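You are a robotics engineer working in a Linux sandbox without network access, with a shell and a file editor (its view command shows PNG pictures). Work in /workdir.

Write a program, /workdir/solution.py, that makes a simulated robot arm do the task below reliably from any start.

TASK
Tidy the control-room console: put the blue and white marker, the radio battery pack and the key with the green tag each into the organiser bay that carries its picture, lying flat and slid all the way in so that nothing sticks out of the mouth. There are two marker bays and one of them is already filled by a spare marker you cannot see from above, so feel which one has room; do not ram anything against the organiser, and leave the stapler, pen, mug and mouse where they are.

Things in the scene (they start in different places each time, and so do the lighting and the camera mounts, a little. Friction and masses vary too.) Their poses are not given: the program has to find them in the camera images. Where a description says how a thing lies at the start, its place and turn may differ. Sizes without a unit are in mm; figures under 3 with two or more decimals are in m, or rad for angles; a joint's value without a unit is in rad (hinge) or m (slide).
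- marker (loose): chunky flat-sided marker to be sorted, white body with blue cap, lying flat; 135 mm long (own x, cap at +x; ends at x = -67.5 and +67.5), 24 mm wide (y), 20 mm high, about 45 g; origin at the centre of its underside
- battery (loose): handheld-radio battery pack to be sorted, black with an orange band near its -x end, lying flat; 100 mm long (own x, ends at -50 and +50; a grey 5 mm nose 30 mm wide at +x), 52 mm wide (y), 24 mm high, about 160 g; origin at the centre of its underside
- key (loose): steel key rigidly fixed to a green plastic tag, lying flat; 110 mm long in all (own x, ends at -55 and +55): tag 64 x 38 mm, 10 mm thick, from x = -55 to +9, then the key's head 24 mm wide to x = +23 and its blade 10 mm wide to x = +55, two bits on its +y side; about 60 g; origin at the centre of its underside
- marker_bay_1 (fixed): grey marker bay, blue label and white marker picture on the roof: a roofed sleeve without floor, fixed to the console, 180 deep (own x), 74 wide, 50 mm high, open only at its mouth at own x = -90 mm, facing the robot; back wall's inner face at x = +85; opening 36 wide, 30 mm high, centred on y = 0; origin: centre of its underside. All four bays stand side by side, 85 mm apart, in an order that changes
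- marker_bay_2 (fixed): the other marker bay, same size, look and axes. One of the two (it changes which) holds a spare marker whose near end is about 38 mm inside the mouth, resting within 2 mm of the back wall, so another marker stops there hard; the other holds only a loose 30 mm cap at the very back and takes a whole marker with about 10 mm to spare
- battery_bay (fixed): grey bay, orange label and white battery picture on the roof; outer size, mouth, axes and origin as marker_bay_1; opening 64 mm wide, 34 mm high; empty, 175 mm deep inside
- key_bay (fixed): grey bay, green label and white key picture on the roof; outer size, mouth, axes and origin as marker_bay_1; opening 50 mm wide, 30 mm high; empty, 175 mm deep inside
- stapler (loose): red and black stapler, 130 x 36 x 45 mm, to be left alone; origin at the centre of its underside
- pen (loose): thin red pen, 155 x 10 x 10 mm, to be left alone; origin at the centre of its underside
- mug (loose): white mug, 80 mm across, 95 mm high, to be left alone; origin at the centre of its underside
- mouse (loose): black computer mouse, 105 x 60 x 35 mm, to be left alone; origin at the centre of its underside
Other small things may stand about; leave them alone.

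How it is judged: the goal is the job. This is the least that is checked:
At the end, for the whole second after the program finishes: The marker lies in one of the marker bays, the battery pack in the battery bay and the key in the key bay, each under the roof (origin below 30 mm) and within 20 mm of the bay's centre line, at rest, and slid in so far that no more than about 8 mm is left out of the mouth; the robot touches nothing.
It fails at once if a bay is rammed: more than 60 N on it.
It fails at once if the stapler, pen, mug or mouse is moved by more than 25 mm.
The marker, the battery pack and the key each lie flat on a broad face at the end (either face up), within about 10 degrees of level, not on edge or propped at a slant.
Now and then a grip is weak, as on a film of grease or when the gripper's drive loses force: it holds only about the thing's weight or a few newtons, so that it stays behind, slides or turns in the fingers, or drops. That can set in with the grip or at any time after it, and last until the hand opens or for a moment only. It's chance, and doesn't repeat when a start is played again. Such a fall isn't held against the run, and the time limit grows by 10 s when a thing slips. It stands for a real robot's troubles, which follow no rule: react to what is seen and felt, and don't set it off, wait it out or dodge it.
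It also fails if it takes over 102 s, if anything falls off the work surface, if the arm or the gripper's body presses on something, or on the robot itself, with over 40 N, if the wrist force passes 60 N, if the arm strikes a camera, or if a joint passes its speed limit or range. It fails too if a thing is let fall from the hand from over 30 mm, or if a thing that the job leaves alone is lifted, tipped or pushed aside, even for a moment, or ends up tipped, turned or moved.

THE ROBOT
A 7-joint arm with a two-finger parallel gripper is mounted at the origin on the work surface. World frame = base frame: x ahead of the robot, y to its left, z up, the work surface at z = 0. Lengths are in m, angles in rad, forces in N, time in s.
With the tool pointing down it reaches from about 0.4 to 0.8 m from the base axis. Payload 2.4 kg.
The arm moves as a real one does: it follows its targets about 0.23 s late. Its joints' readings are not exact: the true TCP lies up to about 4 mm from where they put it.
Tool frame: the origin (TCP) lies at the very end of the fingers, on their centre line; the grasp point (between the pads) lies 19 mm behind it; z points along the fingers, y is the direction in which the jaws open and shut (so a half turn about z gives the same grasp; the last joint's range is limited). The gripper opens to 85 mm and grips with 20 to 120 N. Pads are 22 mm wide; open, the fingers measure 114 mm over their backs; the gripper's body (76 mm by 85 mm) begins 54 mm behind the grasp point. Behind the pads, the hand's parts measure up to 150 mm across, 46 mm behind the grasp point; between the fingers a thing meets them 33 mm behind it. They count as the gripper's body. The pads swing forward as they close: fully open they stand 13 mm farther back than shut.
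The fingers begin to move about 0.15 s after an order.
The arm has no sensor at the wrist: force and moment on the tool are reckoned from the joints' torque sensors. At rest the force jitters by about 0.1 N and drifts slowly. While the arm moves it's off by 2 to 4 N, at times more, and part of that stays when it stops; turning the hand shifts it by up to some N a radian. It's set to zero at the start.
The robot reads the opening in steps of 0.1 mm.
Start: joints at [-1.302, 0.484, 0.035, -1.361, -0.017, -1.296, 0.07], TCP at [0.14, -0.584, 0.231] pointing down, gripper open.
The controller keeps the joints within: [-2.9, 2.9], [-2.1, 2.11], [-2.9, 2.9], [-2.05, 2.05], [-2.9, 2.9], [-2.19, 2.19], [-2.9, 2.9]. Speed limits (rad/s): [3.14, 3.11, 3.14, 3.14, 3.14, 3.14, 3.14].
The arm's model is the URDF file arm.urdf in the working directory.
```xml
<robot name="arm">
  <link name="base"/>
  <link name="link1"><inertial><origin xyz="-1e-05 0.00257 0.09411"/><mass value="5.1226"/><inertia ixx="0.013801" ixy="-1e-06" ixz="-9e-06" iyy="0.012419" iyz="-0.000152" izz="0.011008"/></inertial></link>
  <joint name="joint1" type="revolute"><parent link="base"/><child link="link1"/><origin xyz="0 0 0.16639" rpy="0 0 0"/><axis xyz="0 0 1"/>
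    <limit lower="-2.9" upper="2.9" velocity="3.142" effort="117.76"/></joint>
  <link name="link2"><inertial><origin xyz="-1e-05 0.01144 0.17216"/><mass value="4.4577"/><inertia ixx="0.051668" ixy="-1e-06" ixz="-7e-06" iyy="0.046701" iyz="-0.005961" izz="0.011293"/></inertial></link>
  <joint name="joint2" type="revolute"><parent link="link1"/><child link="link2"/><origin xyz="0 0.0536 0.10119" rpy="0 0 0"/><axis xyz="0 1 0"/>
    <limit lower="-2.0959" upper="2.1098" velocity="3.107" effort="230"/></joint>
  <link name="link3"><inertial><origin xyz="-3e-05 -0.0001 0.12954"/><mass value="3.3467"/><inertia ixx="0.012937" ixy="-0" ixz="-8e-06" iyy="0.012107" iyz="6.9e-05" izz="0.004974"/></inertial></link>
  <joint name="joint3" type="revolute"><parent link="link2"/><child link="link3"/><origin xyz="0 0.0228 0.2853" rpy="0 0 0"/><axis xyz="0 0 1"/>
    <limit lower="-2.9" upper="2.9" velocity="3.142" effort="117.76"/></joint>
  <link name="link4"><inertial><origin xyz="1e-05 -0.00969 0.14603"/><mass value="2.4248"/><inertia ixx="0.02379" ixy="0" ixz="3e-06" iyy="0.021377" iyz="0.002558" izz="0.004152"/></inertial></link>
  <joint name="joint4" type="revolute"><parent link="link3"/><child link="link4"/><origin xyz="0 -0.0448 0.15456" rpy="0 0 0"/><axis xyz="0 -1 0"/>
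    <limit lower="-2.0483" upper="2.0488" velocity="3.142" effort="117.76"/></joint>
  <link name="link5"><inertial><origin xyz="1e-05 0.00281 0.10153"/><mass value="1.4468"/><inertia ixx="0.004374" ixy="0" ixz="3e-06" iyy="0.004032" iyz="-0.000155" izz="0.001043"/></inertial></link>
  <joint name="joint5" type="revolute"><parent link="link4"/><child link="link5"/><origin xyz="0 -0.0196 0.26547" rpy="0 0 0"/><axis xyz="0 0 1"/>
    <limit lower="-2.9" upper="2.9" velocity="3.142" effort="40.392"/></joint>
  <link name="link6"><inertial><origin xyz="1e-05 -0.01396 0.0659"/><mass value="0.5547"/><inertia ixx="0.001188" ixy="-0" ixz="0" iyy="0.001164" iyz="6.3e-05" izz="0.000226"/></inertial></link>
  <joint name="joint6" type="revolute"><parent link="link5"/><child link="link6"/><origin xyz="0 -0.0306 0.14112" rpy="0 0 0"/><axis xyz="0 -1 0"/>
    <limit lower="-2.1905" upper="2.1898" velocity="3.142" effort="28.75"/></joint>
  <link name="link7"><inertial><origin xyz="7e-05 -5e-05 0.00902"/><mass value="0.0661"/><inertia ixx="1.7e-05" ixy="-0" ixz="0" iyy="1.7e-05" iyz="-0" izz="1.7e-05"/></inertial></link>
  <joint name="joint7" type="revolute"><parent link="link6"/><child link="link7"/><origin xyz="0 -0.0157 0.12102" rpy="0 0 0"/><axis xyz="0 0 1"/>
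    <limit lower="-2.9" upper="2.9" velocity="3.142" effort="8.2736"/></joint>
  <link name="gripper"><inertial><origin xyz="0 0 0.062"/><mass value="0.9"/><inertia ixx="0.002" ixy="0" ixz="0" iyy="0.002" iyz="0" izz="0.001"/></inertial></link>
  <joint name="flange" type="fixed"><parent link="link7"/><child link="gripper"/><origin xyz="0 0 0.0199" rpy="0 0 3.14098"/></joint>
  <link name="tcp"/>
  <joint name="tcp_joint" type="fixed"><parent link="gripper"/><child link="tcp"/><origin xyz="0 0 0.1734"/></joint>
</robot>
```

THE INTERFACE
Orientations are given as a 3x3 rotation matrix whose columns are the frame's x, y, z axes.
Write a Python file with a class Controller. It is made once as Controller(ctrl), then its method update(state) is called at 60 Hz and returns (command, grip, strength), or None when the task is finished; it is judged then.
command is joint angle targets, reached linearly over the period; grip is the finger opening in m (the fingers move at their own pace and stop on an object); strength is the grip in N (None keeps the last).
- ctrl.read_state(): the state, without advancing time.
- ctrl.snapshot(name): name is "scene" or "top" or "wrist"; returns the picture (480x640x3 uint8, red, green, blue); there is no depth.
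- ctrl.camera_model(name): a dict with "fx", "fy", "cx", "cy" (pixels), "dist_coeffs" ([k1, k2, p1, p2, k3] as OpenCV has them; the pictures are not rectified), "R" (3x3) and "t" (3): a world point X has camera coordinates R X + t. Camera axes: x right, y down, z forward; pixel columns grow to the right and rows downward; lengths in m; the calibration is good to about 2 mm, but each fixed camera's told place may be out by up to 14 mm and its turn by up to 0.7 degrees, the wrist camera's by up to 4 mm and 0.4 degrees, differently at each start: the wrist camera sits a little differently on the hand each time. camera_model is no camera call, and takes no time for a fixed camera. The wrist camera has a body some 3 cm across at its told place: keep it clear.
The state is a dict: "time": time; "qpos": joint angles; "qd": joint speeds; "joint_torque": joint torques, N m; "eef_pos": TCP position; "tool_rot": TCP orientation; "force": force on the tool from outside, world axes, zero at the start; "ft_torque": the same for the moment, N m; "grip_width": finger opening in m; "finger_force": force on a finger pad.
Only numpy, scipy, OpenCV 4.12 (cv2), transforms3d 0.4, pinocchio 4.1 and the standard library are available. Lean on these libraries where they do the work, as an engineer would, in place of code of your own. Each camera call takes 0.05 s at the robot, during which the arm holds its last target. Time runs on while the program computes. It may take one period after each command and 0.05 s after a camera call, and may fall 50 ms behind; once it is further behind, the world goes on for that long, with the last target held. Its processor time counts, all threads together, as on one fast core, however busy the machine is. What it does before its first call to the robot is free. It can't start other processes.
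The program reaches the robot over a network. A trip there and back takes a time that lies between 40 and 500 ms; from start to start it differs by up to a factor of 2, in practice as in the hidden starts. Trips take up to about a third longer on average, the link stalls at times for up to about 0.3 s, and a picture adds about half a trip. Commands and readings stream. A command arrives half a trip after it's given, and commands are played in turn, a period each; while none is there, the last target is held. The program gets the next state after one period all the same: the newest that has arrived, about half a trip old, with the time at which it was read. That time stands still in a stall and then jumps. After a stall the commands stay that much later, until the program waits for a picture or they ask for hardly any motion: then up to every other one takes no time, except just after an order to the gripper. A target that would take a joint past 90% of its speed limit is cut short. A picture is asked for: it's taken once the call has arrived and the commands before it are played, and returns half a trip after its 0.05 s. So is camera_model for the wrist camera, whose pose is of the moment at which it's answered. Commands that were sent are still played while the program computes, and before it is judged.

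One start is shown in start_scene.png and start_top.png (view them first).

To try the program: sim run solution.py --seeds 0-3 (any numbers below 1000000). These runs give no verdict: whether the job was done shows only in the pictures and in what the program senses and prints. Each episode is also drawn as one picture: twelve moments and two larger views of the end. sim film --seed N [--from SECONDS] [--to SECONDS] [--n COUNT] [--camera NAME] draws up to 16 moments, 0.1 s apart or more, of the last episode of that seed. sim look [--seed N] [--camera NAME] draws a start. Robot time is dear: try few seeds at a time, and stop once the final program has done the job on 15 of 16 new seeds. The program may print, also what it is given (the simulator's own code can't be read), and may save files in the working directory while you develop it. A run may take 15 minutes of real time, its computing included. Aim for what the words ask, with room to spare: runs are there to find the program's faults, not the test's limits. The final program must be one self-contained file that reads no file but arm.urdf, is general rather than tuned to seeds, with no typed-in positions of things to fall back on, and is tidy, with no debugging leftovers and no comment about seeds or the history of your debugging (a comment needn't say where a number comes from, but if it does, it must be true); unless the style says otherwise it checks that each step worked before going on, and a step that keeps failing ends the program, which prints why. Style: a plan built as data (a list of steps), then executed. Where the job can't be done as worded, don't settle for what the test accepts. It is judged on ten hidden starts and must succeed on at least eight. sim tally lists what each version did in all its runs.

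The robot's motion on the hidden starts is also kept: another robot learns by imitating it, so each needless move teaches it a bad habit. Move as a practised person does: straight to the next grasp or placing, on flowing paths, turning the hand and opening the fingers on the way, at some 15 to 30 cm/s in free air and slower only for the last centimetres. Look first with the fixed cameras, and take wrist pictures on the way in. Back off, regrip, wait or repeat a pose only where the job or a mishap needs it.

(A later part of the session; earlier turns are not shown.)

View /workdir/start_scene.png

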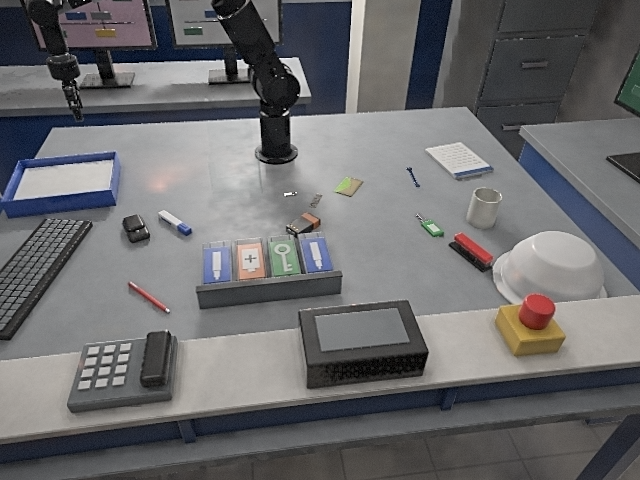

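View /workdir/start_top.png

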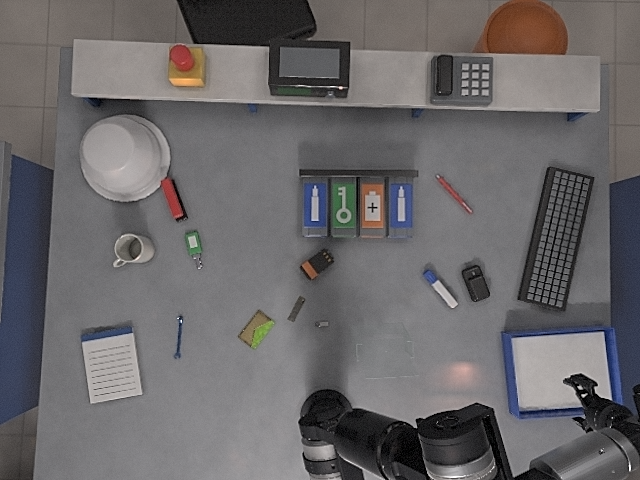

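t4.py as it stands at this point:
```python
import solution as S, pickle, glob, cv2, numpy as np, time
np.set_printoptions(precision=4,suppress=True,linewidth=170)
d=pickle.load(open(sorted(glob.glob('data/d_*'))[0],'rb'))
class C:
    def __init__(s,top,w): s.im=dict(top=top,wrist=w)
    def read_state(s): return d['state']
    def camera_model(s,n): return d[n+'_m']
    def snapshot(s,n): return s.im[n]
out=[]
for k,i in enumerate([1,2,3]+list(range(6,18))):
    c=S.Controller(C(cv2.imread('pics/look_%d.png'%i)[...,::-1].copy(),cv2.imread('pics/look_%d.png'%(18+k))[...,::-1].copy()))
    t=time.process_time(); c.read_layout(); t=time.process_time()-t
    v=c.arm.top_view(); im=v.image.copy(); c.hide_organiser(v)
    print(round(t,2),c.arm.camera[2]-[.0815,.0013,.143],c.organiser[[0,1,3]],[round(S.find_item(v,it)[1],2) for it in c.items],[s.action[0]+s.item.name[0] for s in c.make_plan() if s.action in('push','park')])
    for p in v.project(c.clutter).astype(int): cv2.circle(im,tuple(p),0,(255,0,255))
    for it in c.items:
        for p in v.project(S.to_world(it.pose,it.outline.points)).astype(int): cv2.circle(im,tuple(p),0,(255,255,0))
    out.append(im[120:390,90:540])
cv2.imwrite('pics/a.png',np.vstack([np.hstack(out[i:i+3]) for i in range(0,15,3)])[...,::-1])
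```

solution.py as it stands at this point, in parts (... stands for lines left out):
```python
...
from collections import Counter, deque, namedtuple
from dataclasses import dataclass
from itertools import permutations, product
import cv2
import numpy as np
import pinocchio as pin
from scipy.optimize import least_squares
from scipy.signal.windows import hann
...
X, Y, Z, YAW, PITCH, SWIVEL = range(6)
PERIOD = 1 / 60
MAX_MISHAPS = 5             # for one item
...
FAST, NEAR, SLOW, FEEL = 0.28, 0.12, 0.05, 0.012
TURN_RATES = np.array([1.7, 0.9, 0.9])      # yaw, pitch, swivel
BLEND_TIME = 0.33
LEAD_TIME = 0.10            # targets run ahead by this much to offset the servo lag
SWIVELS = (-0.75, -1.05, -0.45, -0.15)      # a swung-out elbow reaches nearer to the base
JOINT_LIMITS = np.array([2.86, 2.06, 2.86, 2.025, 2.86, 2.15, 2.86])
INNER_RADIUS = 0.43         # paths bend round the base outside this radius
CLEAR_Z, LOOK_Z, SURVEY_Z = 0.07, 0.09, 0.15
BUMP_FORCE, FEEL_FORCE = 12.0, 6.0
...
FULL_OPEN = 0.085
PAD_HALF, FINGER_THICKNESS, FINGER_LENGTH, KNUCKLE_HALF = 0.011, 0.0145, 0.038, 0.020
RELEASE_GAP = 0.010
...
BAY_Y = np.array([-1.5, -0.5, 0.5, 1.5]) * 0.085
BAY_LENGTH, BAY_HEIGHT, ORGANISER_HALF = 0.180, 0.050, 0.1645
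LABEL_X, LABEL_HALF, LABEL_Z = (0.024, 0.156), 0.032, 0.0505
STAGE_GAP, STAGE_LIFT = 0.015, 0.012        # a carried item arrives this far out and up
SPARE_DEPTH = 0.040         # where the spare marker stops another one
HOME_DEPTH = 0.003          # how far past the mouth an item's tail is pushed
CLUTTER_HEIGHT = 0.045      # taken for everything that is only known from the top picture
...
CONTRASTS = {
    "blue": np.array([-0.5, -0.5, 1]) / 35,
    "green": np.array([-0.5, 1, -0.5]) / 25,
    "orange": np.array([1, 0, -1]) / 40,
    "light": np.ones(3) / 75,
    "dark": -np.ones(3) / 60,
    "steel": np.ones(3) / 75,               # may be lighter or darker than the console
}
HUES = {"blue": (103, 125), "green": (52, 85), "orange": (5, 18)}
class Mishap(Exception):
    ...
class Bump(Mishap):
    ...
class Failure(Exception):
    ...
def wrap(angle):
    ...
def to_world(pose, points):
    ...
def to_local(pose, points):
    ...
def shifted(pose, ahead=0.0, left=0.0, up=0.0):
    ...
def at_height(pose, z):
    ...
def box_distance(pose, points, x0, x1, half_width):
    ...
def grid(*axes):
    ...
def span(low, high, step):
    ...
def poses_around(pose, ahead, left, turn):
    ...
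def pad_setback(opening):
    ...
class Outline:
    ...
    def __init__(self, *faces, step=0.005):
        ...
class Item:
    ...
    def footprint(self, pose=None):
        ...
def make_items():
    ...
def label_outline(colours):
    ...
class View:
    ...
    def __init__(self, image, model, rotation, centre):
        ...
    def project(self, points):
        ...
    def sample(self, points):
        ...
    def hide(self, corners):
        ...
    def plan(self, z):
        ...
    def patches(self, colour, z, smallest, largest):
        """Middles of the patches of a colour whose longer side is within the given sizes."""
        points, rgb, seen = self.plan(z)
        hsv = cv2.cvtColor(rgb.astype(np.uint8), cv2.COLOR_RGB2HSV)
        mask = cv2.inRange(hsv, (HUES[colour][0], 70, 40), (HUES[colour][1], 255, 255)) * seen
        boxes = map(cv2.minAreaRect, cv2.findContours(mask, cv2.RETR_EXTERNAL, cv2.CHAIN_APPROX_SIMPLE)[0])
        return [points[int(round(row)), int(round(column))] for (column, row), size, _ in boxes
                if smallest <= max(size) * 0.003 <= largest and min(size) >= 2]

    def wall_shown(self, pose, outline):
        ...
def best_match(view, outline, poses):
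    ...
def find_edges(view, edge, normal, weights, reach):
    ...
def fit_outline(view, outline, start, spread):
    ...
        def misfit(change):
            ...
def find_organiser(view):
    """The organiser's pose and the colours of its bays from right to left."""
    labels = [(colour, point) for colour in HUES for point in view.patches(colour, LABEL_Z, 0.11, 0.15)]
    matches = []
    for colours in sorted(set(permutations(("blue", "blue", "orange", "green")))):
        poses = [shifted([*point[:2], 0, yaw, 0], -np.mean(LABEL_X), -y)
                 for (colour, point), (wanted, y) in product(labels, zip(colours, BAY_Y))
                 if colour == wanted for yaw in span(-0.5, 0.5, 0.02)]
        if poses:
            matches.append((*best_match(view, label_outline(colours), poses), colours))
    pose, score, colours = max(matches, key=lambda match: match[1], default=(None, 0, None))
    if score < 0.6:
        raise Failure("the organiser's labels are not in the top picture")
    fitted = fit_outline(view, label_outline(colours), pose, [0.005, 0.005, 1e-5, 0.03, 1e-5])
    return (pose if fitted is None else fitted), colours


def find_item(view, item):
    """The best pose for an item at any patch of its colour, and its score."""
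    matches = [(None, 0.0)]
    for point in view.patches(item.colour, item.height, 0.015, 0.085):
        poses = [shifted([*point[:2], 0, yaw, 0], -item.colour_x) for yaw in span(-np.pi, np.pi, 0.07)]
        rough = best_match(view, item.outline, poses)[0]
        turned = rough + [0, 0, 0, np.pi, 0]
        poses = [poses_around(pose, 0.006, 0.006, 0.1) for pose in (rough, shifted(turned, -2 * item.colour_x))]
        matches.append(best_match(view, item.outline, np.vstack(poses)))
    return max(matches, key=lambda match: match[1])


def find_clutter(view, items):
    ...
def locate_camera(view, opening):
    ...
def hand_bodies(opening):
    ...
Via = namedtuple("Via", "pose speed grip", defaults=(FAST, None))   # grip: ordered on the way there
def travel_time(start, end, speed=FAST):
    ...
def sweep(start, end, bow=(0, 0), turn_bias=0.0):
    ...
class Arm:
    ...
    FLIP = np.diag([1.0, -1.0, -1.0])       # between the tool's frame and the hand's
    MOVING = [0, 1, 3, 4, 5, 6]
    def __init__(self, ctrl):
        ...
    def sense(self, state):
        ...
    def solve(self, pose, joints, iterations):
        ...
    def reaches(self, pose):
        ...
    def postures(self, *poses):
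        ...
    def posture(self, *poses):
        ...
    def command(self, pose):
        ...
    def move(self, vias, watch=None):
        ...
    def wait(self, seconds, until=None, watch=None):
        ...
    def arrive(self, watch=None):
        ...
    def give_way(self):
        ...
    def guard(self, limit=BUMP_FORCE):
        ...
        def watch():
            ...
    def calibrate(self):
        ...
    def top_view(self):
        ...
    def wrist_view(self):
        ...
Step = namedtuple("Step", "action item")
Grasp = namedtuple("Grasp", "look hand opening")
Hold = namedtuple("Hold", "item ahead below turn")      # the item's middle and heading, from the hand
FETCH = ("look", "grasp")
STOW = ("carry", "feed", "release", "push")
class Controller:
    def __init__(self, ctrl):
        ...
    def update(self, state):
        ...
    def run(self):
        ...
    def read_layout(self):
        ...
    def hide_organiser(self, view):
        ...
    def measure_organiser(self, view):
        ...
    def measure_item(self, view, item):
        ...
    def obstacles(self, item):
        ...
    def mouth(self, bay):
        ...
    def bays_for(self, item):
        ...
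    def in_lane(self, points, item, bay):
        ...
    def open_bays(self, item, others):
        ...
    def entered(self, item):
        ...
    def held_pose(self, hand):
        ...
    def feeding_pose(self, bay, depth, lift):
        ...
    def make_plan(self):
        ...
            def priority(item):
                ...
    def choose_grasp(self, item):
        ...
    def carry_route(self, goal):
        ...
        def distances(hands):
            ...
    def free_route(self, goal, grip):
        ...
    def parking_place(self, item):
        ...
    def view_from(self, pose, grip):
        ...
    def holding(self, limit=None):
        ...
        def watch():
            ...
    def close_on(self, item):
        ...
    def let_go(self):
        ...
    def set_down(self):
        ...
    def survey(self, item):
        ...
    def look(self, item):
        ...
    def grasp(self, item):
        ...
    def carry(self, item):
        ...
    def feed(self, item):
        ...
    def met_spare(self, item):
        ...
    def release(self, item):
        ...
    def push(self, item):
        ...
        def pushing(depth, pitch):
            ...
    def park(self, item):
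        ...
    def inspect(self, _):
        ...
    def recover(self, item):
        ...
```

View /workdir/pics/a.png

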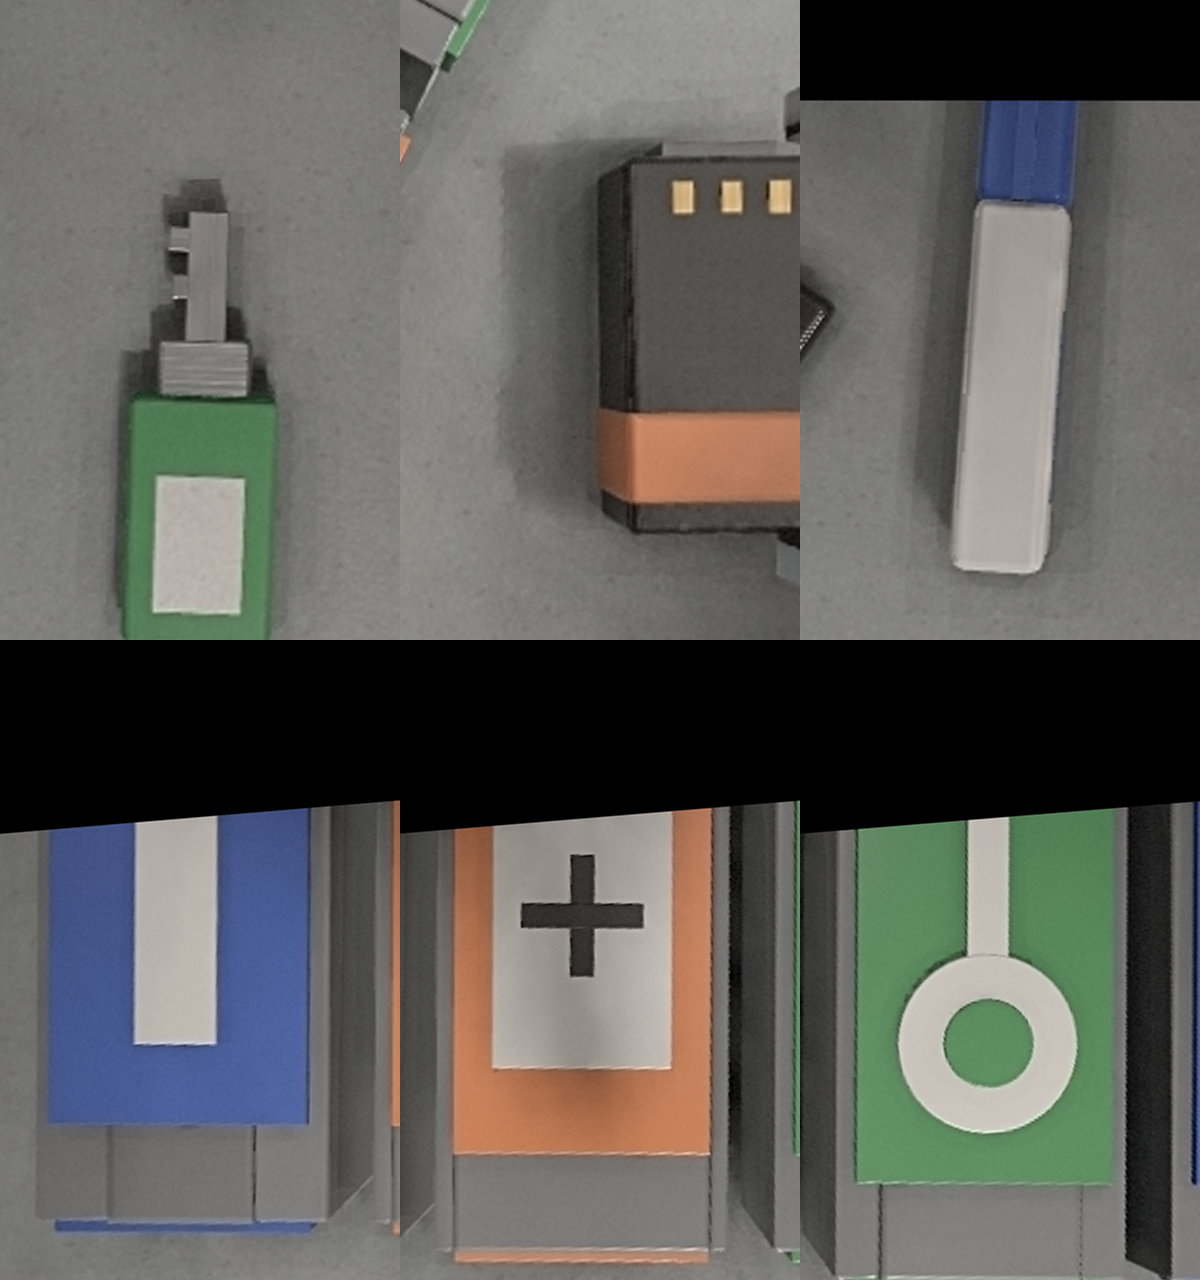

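```bash
cd /workdir; python3 -c "
import cv2,numpy as np
im=cv2.imread('pics/look_1.png')[255:280,272:300]
h=cv2.cvtColor(im,cv2.COLOR_BGR2HSV)
np.set_printoptions(linewidth=200)
print(h[::2,:,1]);print(h[::2,:,0])
import solution as S,pickle,glob
for f in glob.glob('data/d_*'):
  d=pickle.load(open(f,'rb'));m=d['top_m'];v=S.View(d['top'],m,m['R'],-m['R'].T@m['t'])
  for it in S.make_items(): print(v.patches(it.colour,it.height,.015,.085),S.find_item(v,it))
"
```

```text
[[ 8  6  6  6  9  6  7  9  6  6  8  7  9  9  7  7  9  7  7  6  6  9  6  6  7  7  7  7]
 [ 8  7  6  6  9  6  7  7  7  6  7  6  7  6  7  7  9 11 14 16 16  9  7  4  7  7  7  7]
 [ 6  8  6  6  7  7  7  7  7  6  4  9 14 16 23 33 42 48 58 56 56 50 37 14  6  2  7 11]
 [ 6  7  7  7  7  4  9 11 16 23 33 35 44 53 60 67 71 78 86 84 72 83 39 20  7  2  2  2]
 [ 9  6  9 14 19 29 37 44 48 46 54 52 49 45 42 46 70 87 92 93 90 78 74 38 20  8  2  0]
 [ 9 22 32 47 53 59 56 56 44 40 28 22 18 18 19 23 38 67 89 95 96 90 74 81 33 16  7  2]
 [16 27 32 51 70 41 31 23 20 16 13 13 11 11 13 15 22 44 80 90 96 91 82 73 71 44 33  7]
 [11 23 40 42 60 73 27 21 14 11 11 11 11 12 15 17 23 33 60 84 85 82 71 61 57 39 16  5]
 [ 7 15 36 47 58 70 43 25 21 17 16 18 20 25 31 39 54 63 69 65 72 63 56 42 24 16  5  7]
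 [ 7  8 19 37 33 48 69 44 31 31 38 53 58 55 52 53 63 55 41 30 22 16 12  7  5  7  7  9]
 [ 7  5  9 22 39 49 60 66 64 61 59 61 55 41 30 23 17 11  9  7  9  7  7  7  9  7  9  9]
 [ 7  7  6  9 19 27 39 45 42 31 21 16 11  9  7  6  7  9  6  9  9  7  9  8  9  6  9  6]
 [ 9  6  7  6  7  6  9  7  7  6  4  7  7  7  6  6  6  9  8  9  6  8  6  9  9  6  8  6]]
[[173   0   0   0   0   0   0   0   0   0   8   0   0 173   0   0   8   0  10   0  10   8  10   0   0   0   0   0]
 [173   0   0   0   0   0   0   0   0   0   0   0  10  10  20  30  45  48  50  51  51  45  30  15  10   0   0   0]
 [  0   0   0   0   0  10   0  10  10  20  30  45  50  56  57  60  60  60  63  63  61  60  60  53  45   0   0   0]
 [  0   0  10  10  20  30  38  48  51  57  58  60  60  61  61  62  63  63  63  64  63  63  63  63  60  60  30  30]
 [ 15  20  45  50  56  58  58  60  60  60  60  60  59  60  59  61  62  62  63  63  64  65  64  65  65  68  60   0]
 [ 38  50  58  60  60  61  60  59  59  56  55  53  49  49  48  53  59  61  63  63  64  64  64  64  64  63  68  30]
 [ 47  58  59  61  61  60  58  53  50  43  37  33  26  26  33  44  53  58  62  63  64  64  64  64  64  60  55  30]
 [ 48  57  60  61  61  60  56  51  39  30  26  26  26  33  41  48  53  58  61  62  63  64  62  63  63  58  50  30]
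 [ 30  51  58  61  61  61  59  54  49  44  45  47  50  53  57  59  60  61  62  62  62  62  60  60  57  50  30  10]
 [ 20  38  53  60  60  61  61  60  59  57  57  59  60  60  61  60  62  60  60  60  57  51  48  40  30  10   0   0]
 [ 10  30  45  57  60  61  62  62  62  61  61  61  60  60  58  57  56  48  38  30  15  10   0   0   0   0   0   0]
 [ 10  10  20  45  53  57  60  60  60  58  57  56  48  45  30  20  10   8   0   0 173   0   0   0   0   0   0   0]
 [  8   0   0  10  20  30  38  40  30  20  15  10  10   0   0   0   0   0   0   0   0   0   0   0   0   0   0   0]]
[array([0.612, 0.369, 0.02 ])] (array([ 0.56952014,  0.38791325,  0.        , -0.36887902,  0.        ]), np.float64(0.9318322981366459))
[array([ 0.453, -0.039,  0.024]), array([0.423, 0.018, 0.024])] (array([ 0.43658951, -0.00986262,  0.        , -1.11701072,  0.        ]), np.float64(0.9684895833333333))
[array([ 0.639, -0.105,  0.01 ]), array([ 0.48 , -0.246,  0.01 ])] (array([ 0.61993263, -0.09825941,  0.        ,  2.60290046,  0.        ]), np.float64(0.5020312499999999))
[array([ 0.429, -0.231,  0.02 ])] (array([ 0.44316026, -0.18660701,  0.        , -1.86514242,  0.        ]), np.float64(0.9258385093167701))
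[array([0.546, 0.282, 0.024])] (array([ 0.51806821,  0.28004682,  0.        , -3.12177948,  0.        ]), np.float64(0.953125))
[array([0.642, 0.015, 0.01 ]), array([0.465, 0.15 , 0.01 ])] (array([ 0.63691104, -0.01119356,  0.        ,  4.84729557,  0.        ]), np.float64(0.5558854166666667))
```

```bash
cd /workdir; python3 - <<'E'
s=open('solution.py').read()
s=s.replace('''        hsv = cv2.cvtColor(rgb.astype(np.uint8), cv2.COLOR_RGB2HSV)
        mask = cv2.inRange(hsv, (HUES[colour][0], 70, 40), (HUES[colour][1], 255, 255)) * seen
        boxes = map(cv2.minAreaRect, cv2.findContours(mask, cv2.RETR_EXTERNAL, cv2.CHAIN_APPROX_SIMPLE)[0])
''','''        hsv = cv2.cvtColor(rgb.astype(np.uint8), cv2.COLOR_RGB2HSV)
        boxes = []
        for saturation in (45, 80):
            mask = cv2.inRange(hsv, (HUES[colour][0], saturation, 40), (HUES[colour][1], 255, 255)) * seen
            boxes += map(cv2.minAreaRect, cv2.findContours(mask, cv2.RETR_EXTERNAL, cv2.CHAIN_APPROX_SIMPLE)[0])
''')
open('solution.py','w').write(s)
E
python3 t4.py
```

View /workdir/pics/a.png

```text
0.31 [-0.0008 -0.0001 -0.0024] [0.5737 0.0554 0.08  ] [np.float64(0.93), np.float64(0.96), np.float64(0.84)] ['pk', 'pb', 'pm']
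0.32 [-0.0017 -0.0002 -0.0017] [ 0.5564 -0.0599 -0.04  ] [np.float64(0.87), np.float64(0.97), np.float64(0.72)] ['pm', 'pb', 'pk']
0.31 [0.0012 0.0003 0.0005] [ 0.6202 -0.0107 -0.02  ] [np.float64(0.87), np.float64(0.98), np.float64(0.73)] ['pk', 'pb', 'pm']
0.31 [ 0.0003  0.     -0.0041] [ 0.5958  0.0475 -0.16  ] [np.float64(0.89), np.float64(0.99), np.float64(0.76)] ['pk', 'pm', 'pb']
0.34 [-0.0034 -0.0033  0.0007] [ 0.5805  0.1763 -0.08  ] [np.float64(0.93), np.float64(0.9), np.float64(0.81)] ['pm', 'pk', 'pb']
0.29 [ 0.0012 -0.0028 -0.0011] [0.6052 0.0063 0.1   ] [np.float64(0.87), np.float64(0.95), np.float64(0.75)] ['pm', 'pb', 'pk']
0.29 [ 0.0026 -0.0012 -0.0018] [ 0.5831  0.0303 -0.14  ] [np.float64(0.97), np.float64(0.94), np.float64(0.78)] ['pb', 'pk', 'pm']
0.28 [-0.0005  0.0021  0.0006] [ 0.5883  0.1176 -0.18  ] [np.float64(0.88), np.float64(0.98), np.float64(0.8)] ['pm', 'pb', 'pk']
0.26 [-0.0021 -0.0021  0.0007] [ 0.6017  0.0183 -0.1   ] [np.float64(0.92), np.float64(0.98), np.float64(0.81)] ['pb', 'pk', 'pm']
Traceback (most recent call last):
  File "/workdir/t4.py", line 12, in <module>
    t=time.process_time(); c.read_layout(); t=time.process_time()-t
                           ~~~~~~~~~~~~~^^
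  File "/workdir/solution.py", line 631, in read_layout
    raise Failure(f"the {item.name} is not in the top picture")
solution.Failure: the key is not in the top picture
```

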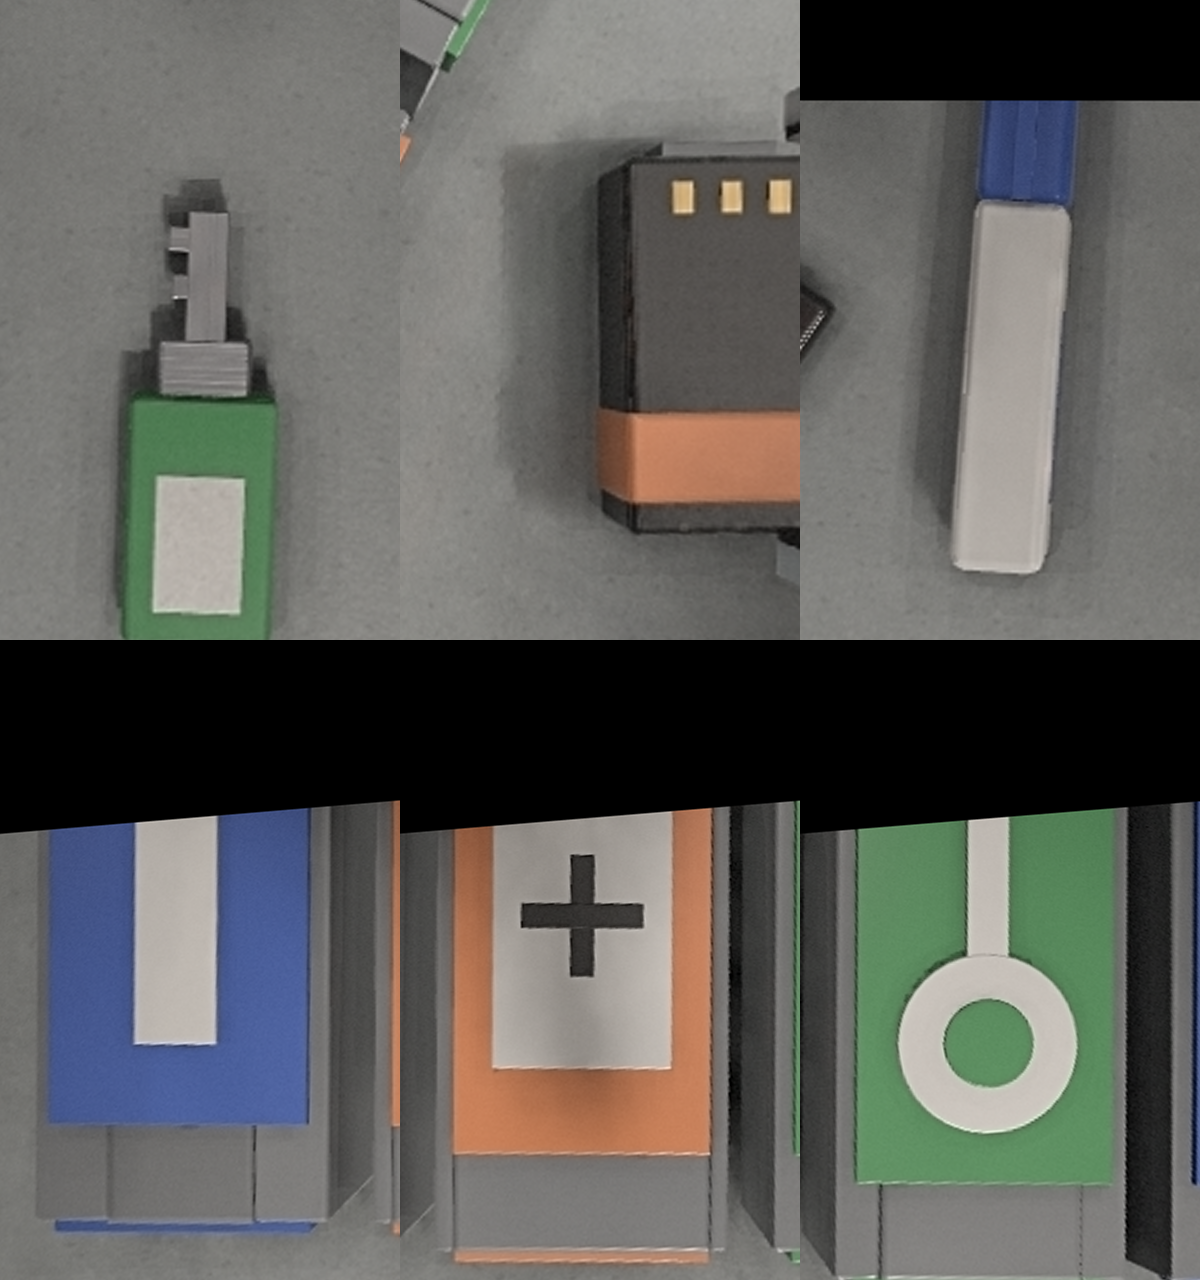

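```bash
cd /workdir; python3 - <<'E'
s=open('solution.py').read()
a=s.index('        hsv = cv2.cvtColor(rgb'); b=s.index('        return [points[int(round(row))')
s=s[:a]+'''        tint = np.median(rgb[seen], axis=0)
        hsv = cv2.cvtColor(np.clip(rgb * (tint.mean() / tint), 0, 255).astype(np.uint8), cv2.COLOR_RGB2HSV)
        mask = cv2.inRange(hsv, (HUES[colour][0], 45, 40), (HUES[colour][1], 255, 255)) * seen
        mask = cv2.morphologyEx(mask, cv2.MORPH_CLOSE, np.ones((3, 3), np.uint8))
        boxes = map(cv2.minAreaRect, cv2.findContours(mask, cv2.RETR_EXTERNAL, cv2.CHAIN_APPROX_SIMPLE)[0])
'''+s[b:]
a=s.index('    for point in view.patches(item.colour'); b=s.index('    return max(matches, key=lambda match: match[1])')
s=s[:a]+'''    for point in view.patches(item.colour, item.height, 0.015, 0.10):
        near = span(-0.012, 0.012, 0.006)
        poses = grid(point[X] + near, point[Y] + near, [0], span(-np.pi, np.pi, 0.16)[1:], [0])
        rough = best_match(view, item.outline, np.c_[to_world(poses, [[-item.colour_x, 0, 0]])[:, 0], poses[:, YAW:]])[0]
        reverse = shifted(rough + [0, 0, 0, np.pi, 0], -2 * item.colour_x)
        poses = np.vstack([poses_around(pose, 0.006, 0.006, 0.1) for pose in (rough, reverse)])
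        matches.append(best_match(view, item.outline, poses))
'''+s[b:]
a=s.index('    fitted = fit_outline(view, label'); b=s.index('def find_item')
s=s[:a]+'    return pose, colours\n\n\n'+s[b:]
s=s.replace('LABEL_Z, 0.11, 0.15)','LABEL_Z, 0.11, 0.16)')
open('solution.py','w').write(s)
E
sed -i 's/round(S.find_item(v,it)\[1\],2)/round(float(S.find_item(v,it)[1]),2)/' t4.py; rm pics/a.png; python3 t4.py
```

```text
0.32 [-0.0008 -0.0001 -0.0024] [0.5729 0.0562 0.08  ] [0.93, 0.96, 0.83] ['pk', 'pb', 'pm']
0.28 [-0.0017 -0.0002 -0.0017] [ 0.5564 -0.0599 -0.04  ] [0.87, 0.97, 0.72] ['pm', 'pb', 'pk']
0.31 [0.0012 0.0003 0.0005] [ 0.6202 -0.0107 -0.02  ] [0.86, 0.99, 0.73] ['pk', 'pb', 'pm']
0.24 [ 0.0003  0.     -0.0041] [ 0.5959  0.0473 -0.16  ] [0.89, 0.99, 0.77] ['pk', 'pm', 'pb']
0.33 [-0.0034 -0.0033  0.0007] [ 0.5805  0.1763 -0.08  ] [0.93, 0.9, 0.8] ['pm', 'pk', 'pb']
0.26 [ 0.0012 -0.0028 -0.0011] [0.6047 0.0057 0.1   ] [0.87, 0.95, 0.75] ['pm', 'pb', 'pk']
0.29 [ 0.0026 -0.0012 -0.0018] [ 0.5831  0.0303 -0.14  ] [0.96, 0.96, 0.81] ['pb', 'pk', 'pm']
0.29 [-0.0005  0.0021  0.0006] [ 0.5883  0.1176 -0.18  ] [0.88, 0.98, 0.8] ['pm', 'pb', 'pk']
0.39 [-0.0021 -0.0021  0.0007] [ 0.6017  0.0183 -0.1   ] [0.91, 0.98, 0.8] ['pb', 'pk', 'pm']
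0.37 [ 0.0016  0.0001 -0.0027] [ 0.5598  0.0385 -0.16  ] [0.83, 0.97, 0.67] ['pm', 'pk', 'pb']
0.28 [ 0.0018 -0.0002  0.001 ] [ 0.5734  0.0264 -0.16  ] [0.97, 0.99, 0.77] ['pb', 'pm', 'pk']
0.22 [-0.0025  0.0025 -0.0012] [ 0.5778  0.1435 -0.16  ] [0.93, 0.93, 0.86] ['pm', 'pk', 'pb']
0.32 [-0.0008 -0.0009 -0.0024] [ 0.5427  0.089  -0.12  ] [0.87, 0.96, 0.78] ['pb', 'pk', 'pm']
0.2 [-0.0039 -0.0003  0.0001] [0.6357 0.0512 0.06  ] [0.95, 0.97, 0.85] ['pk', 'pm', 'pb']
0.29 [ 0.002  -0.0019 -0.0015] [ 0.6301 -0.0081 -0.18  ] [0.95, 0.9, 0.77] ['pb', 'pm', 'pk']
```

View /workdir/pics/a.png

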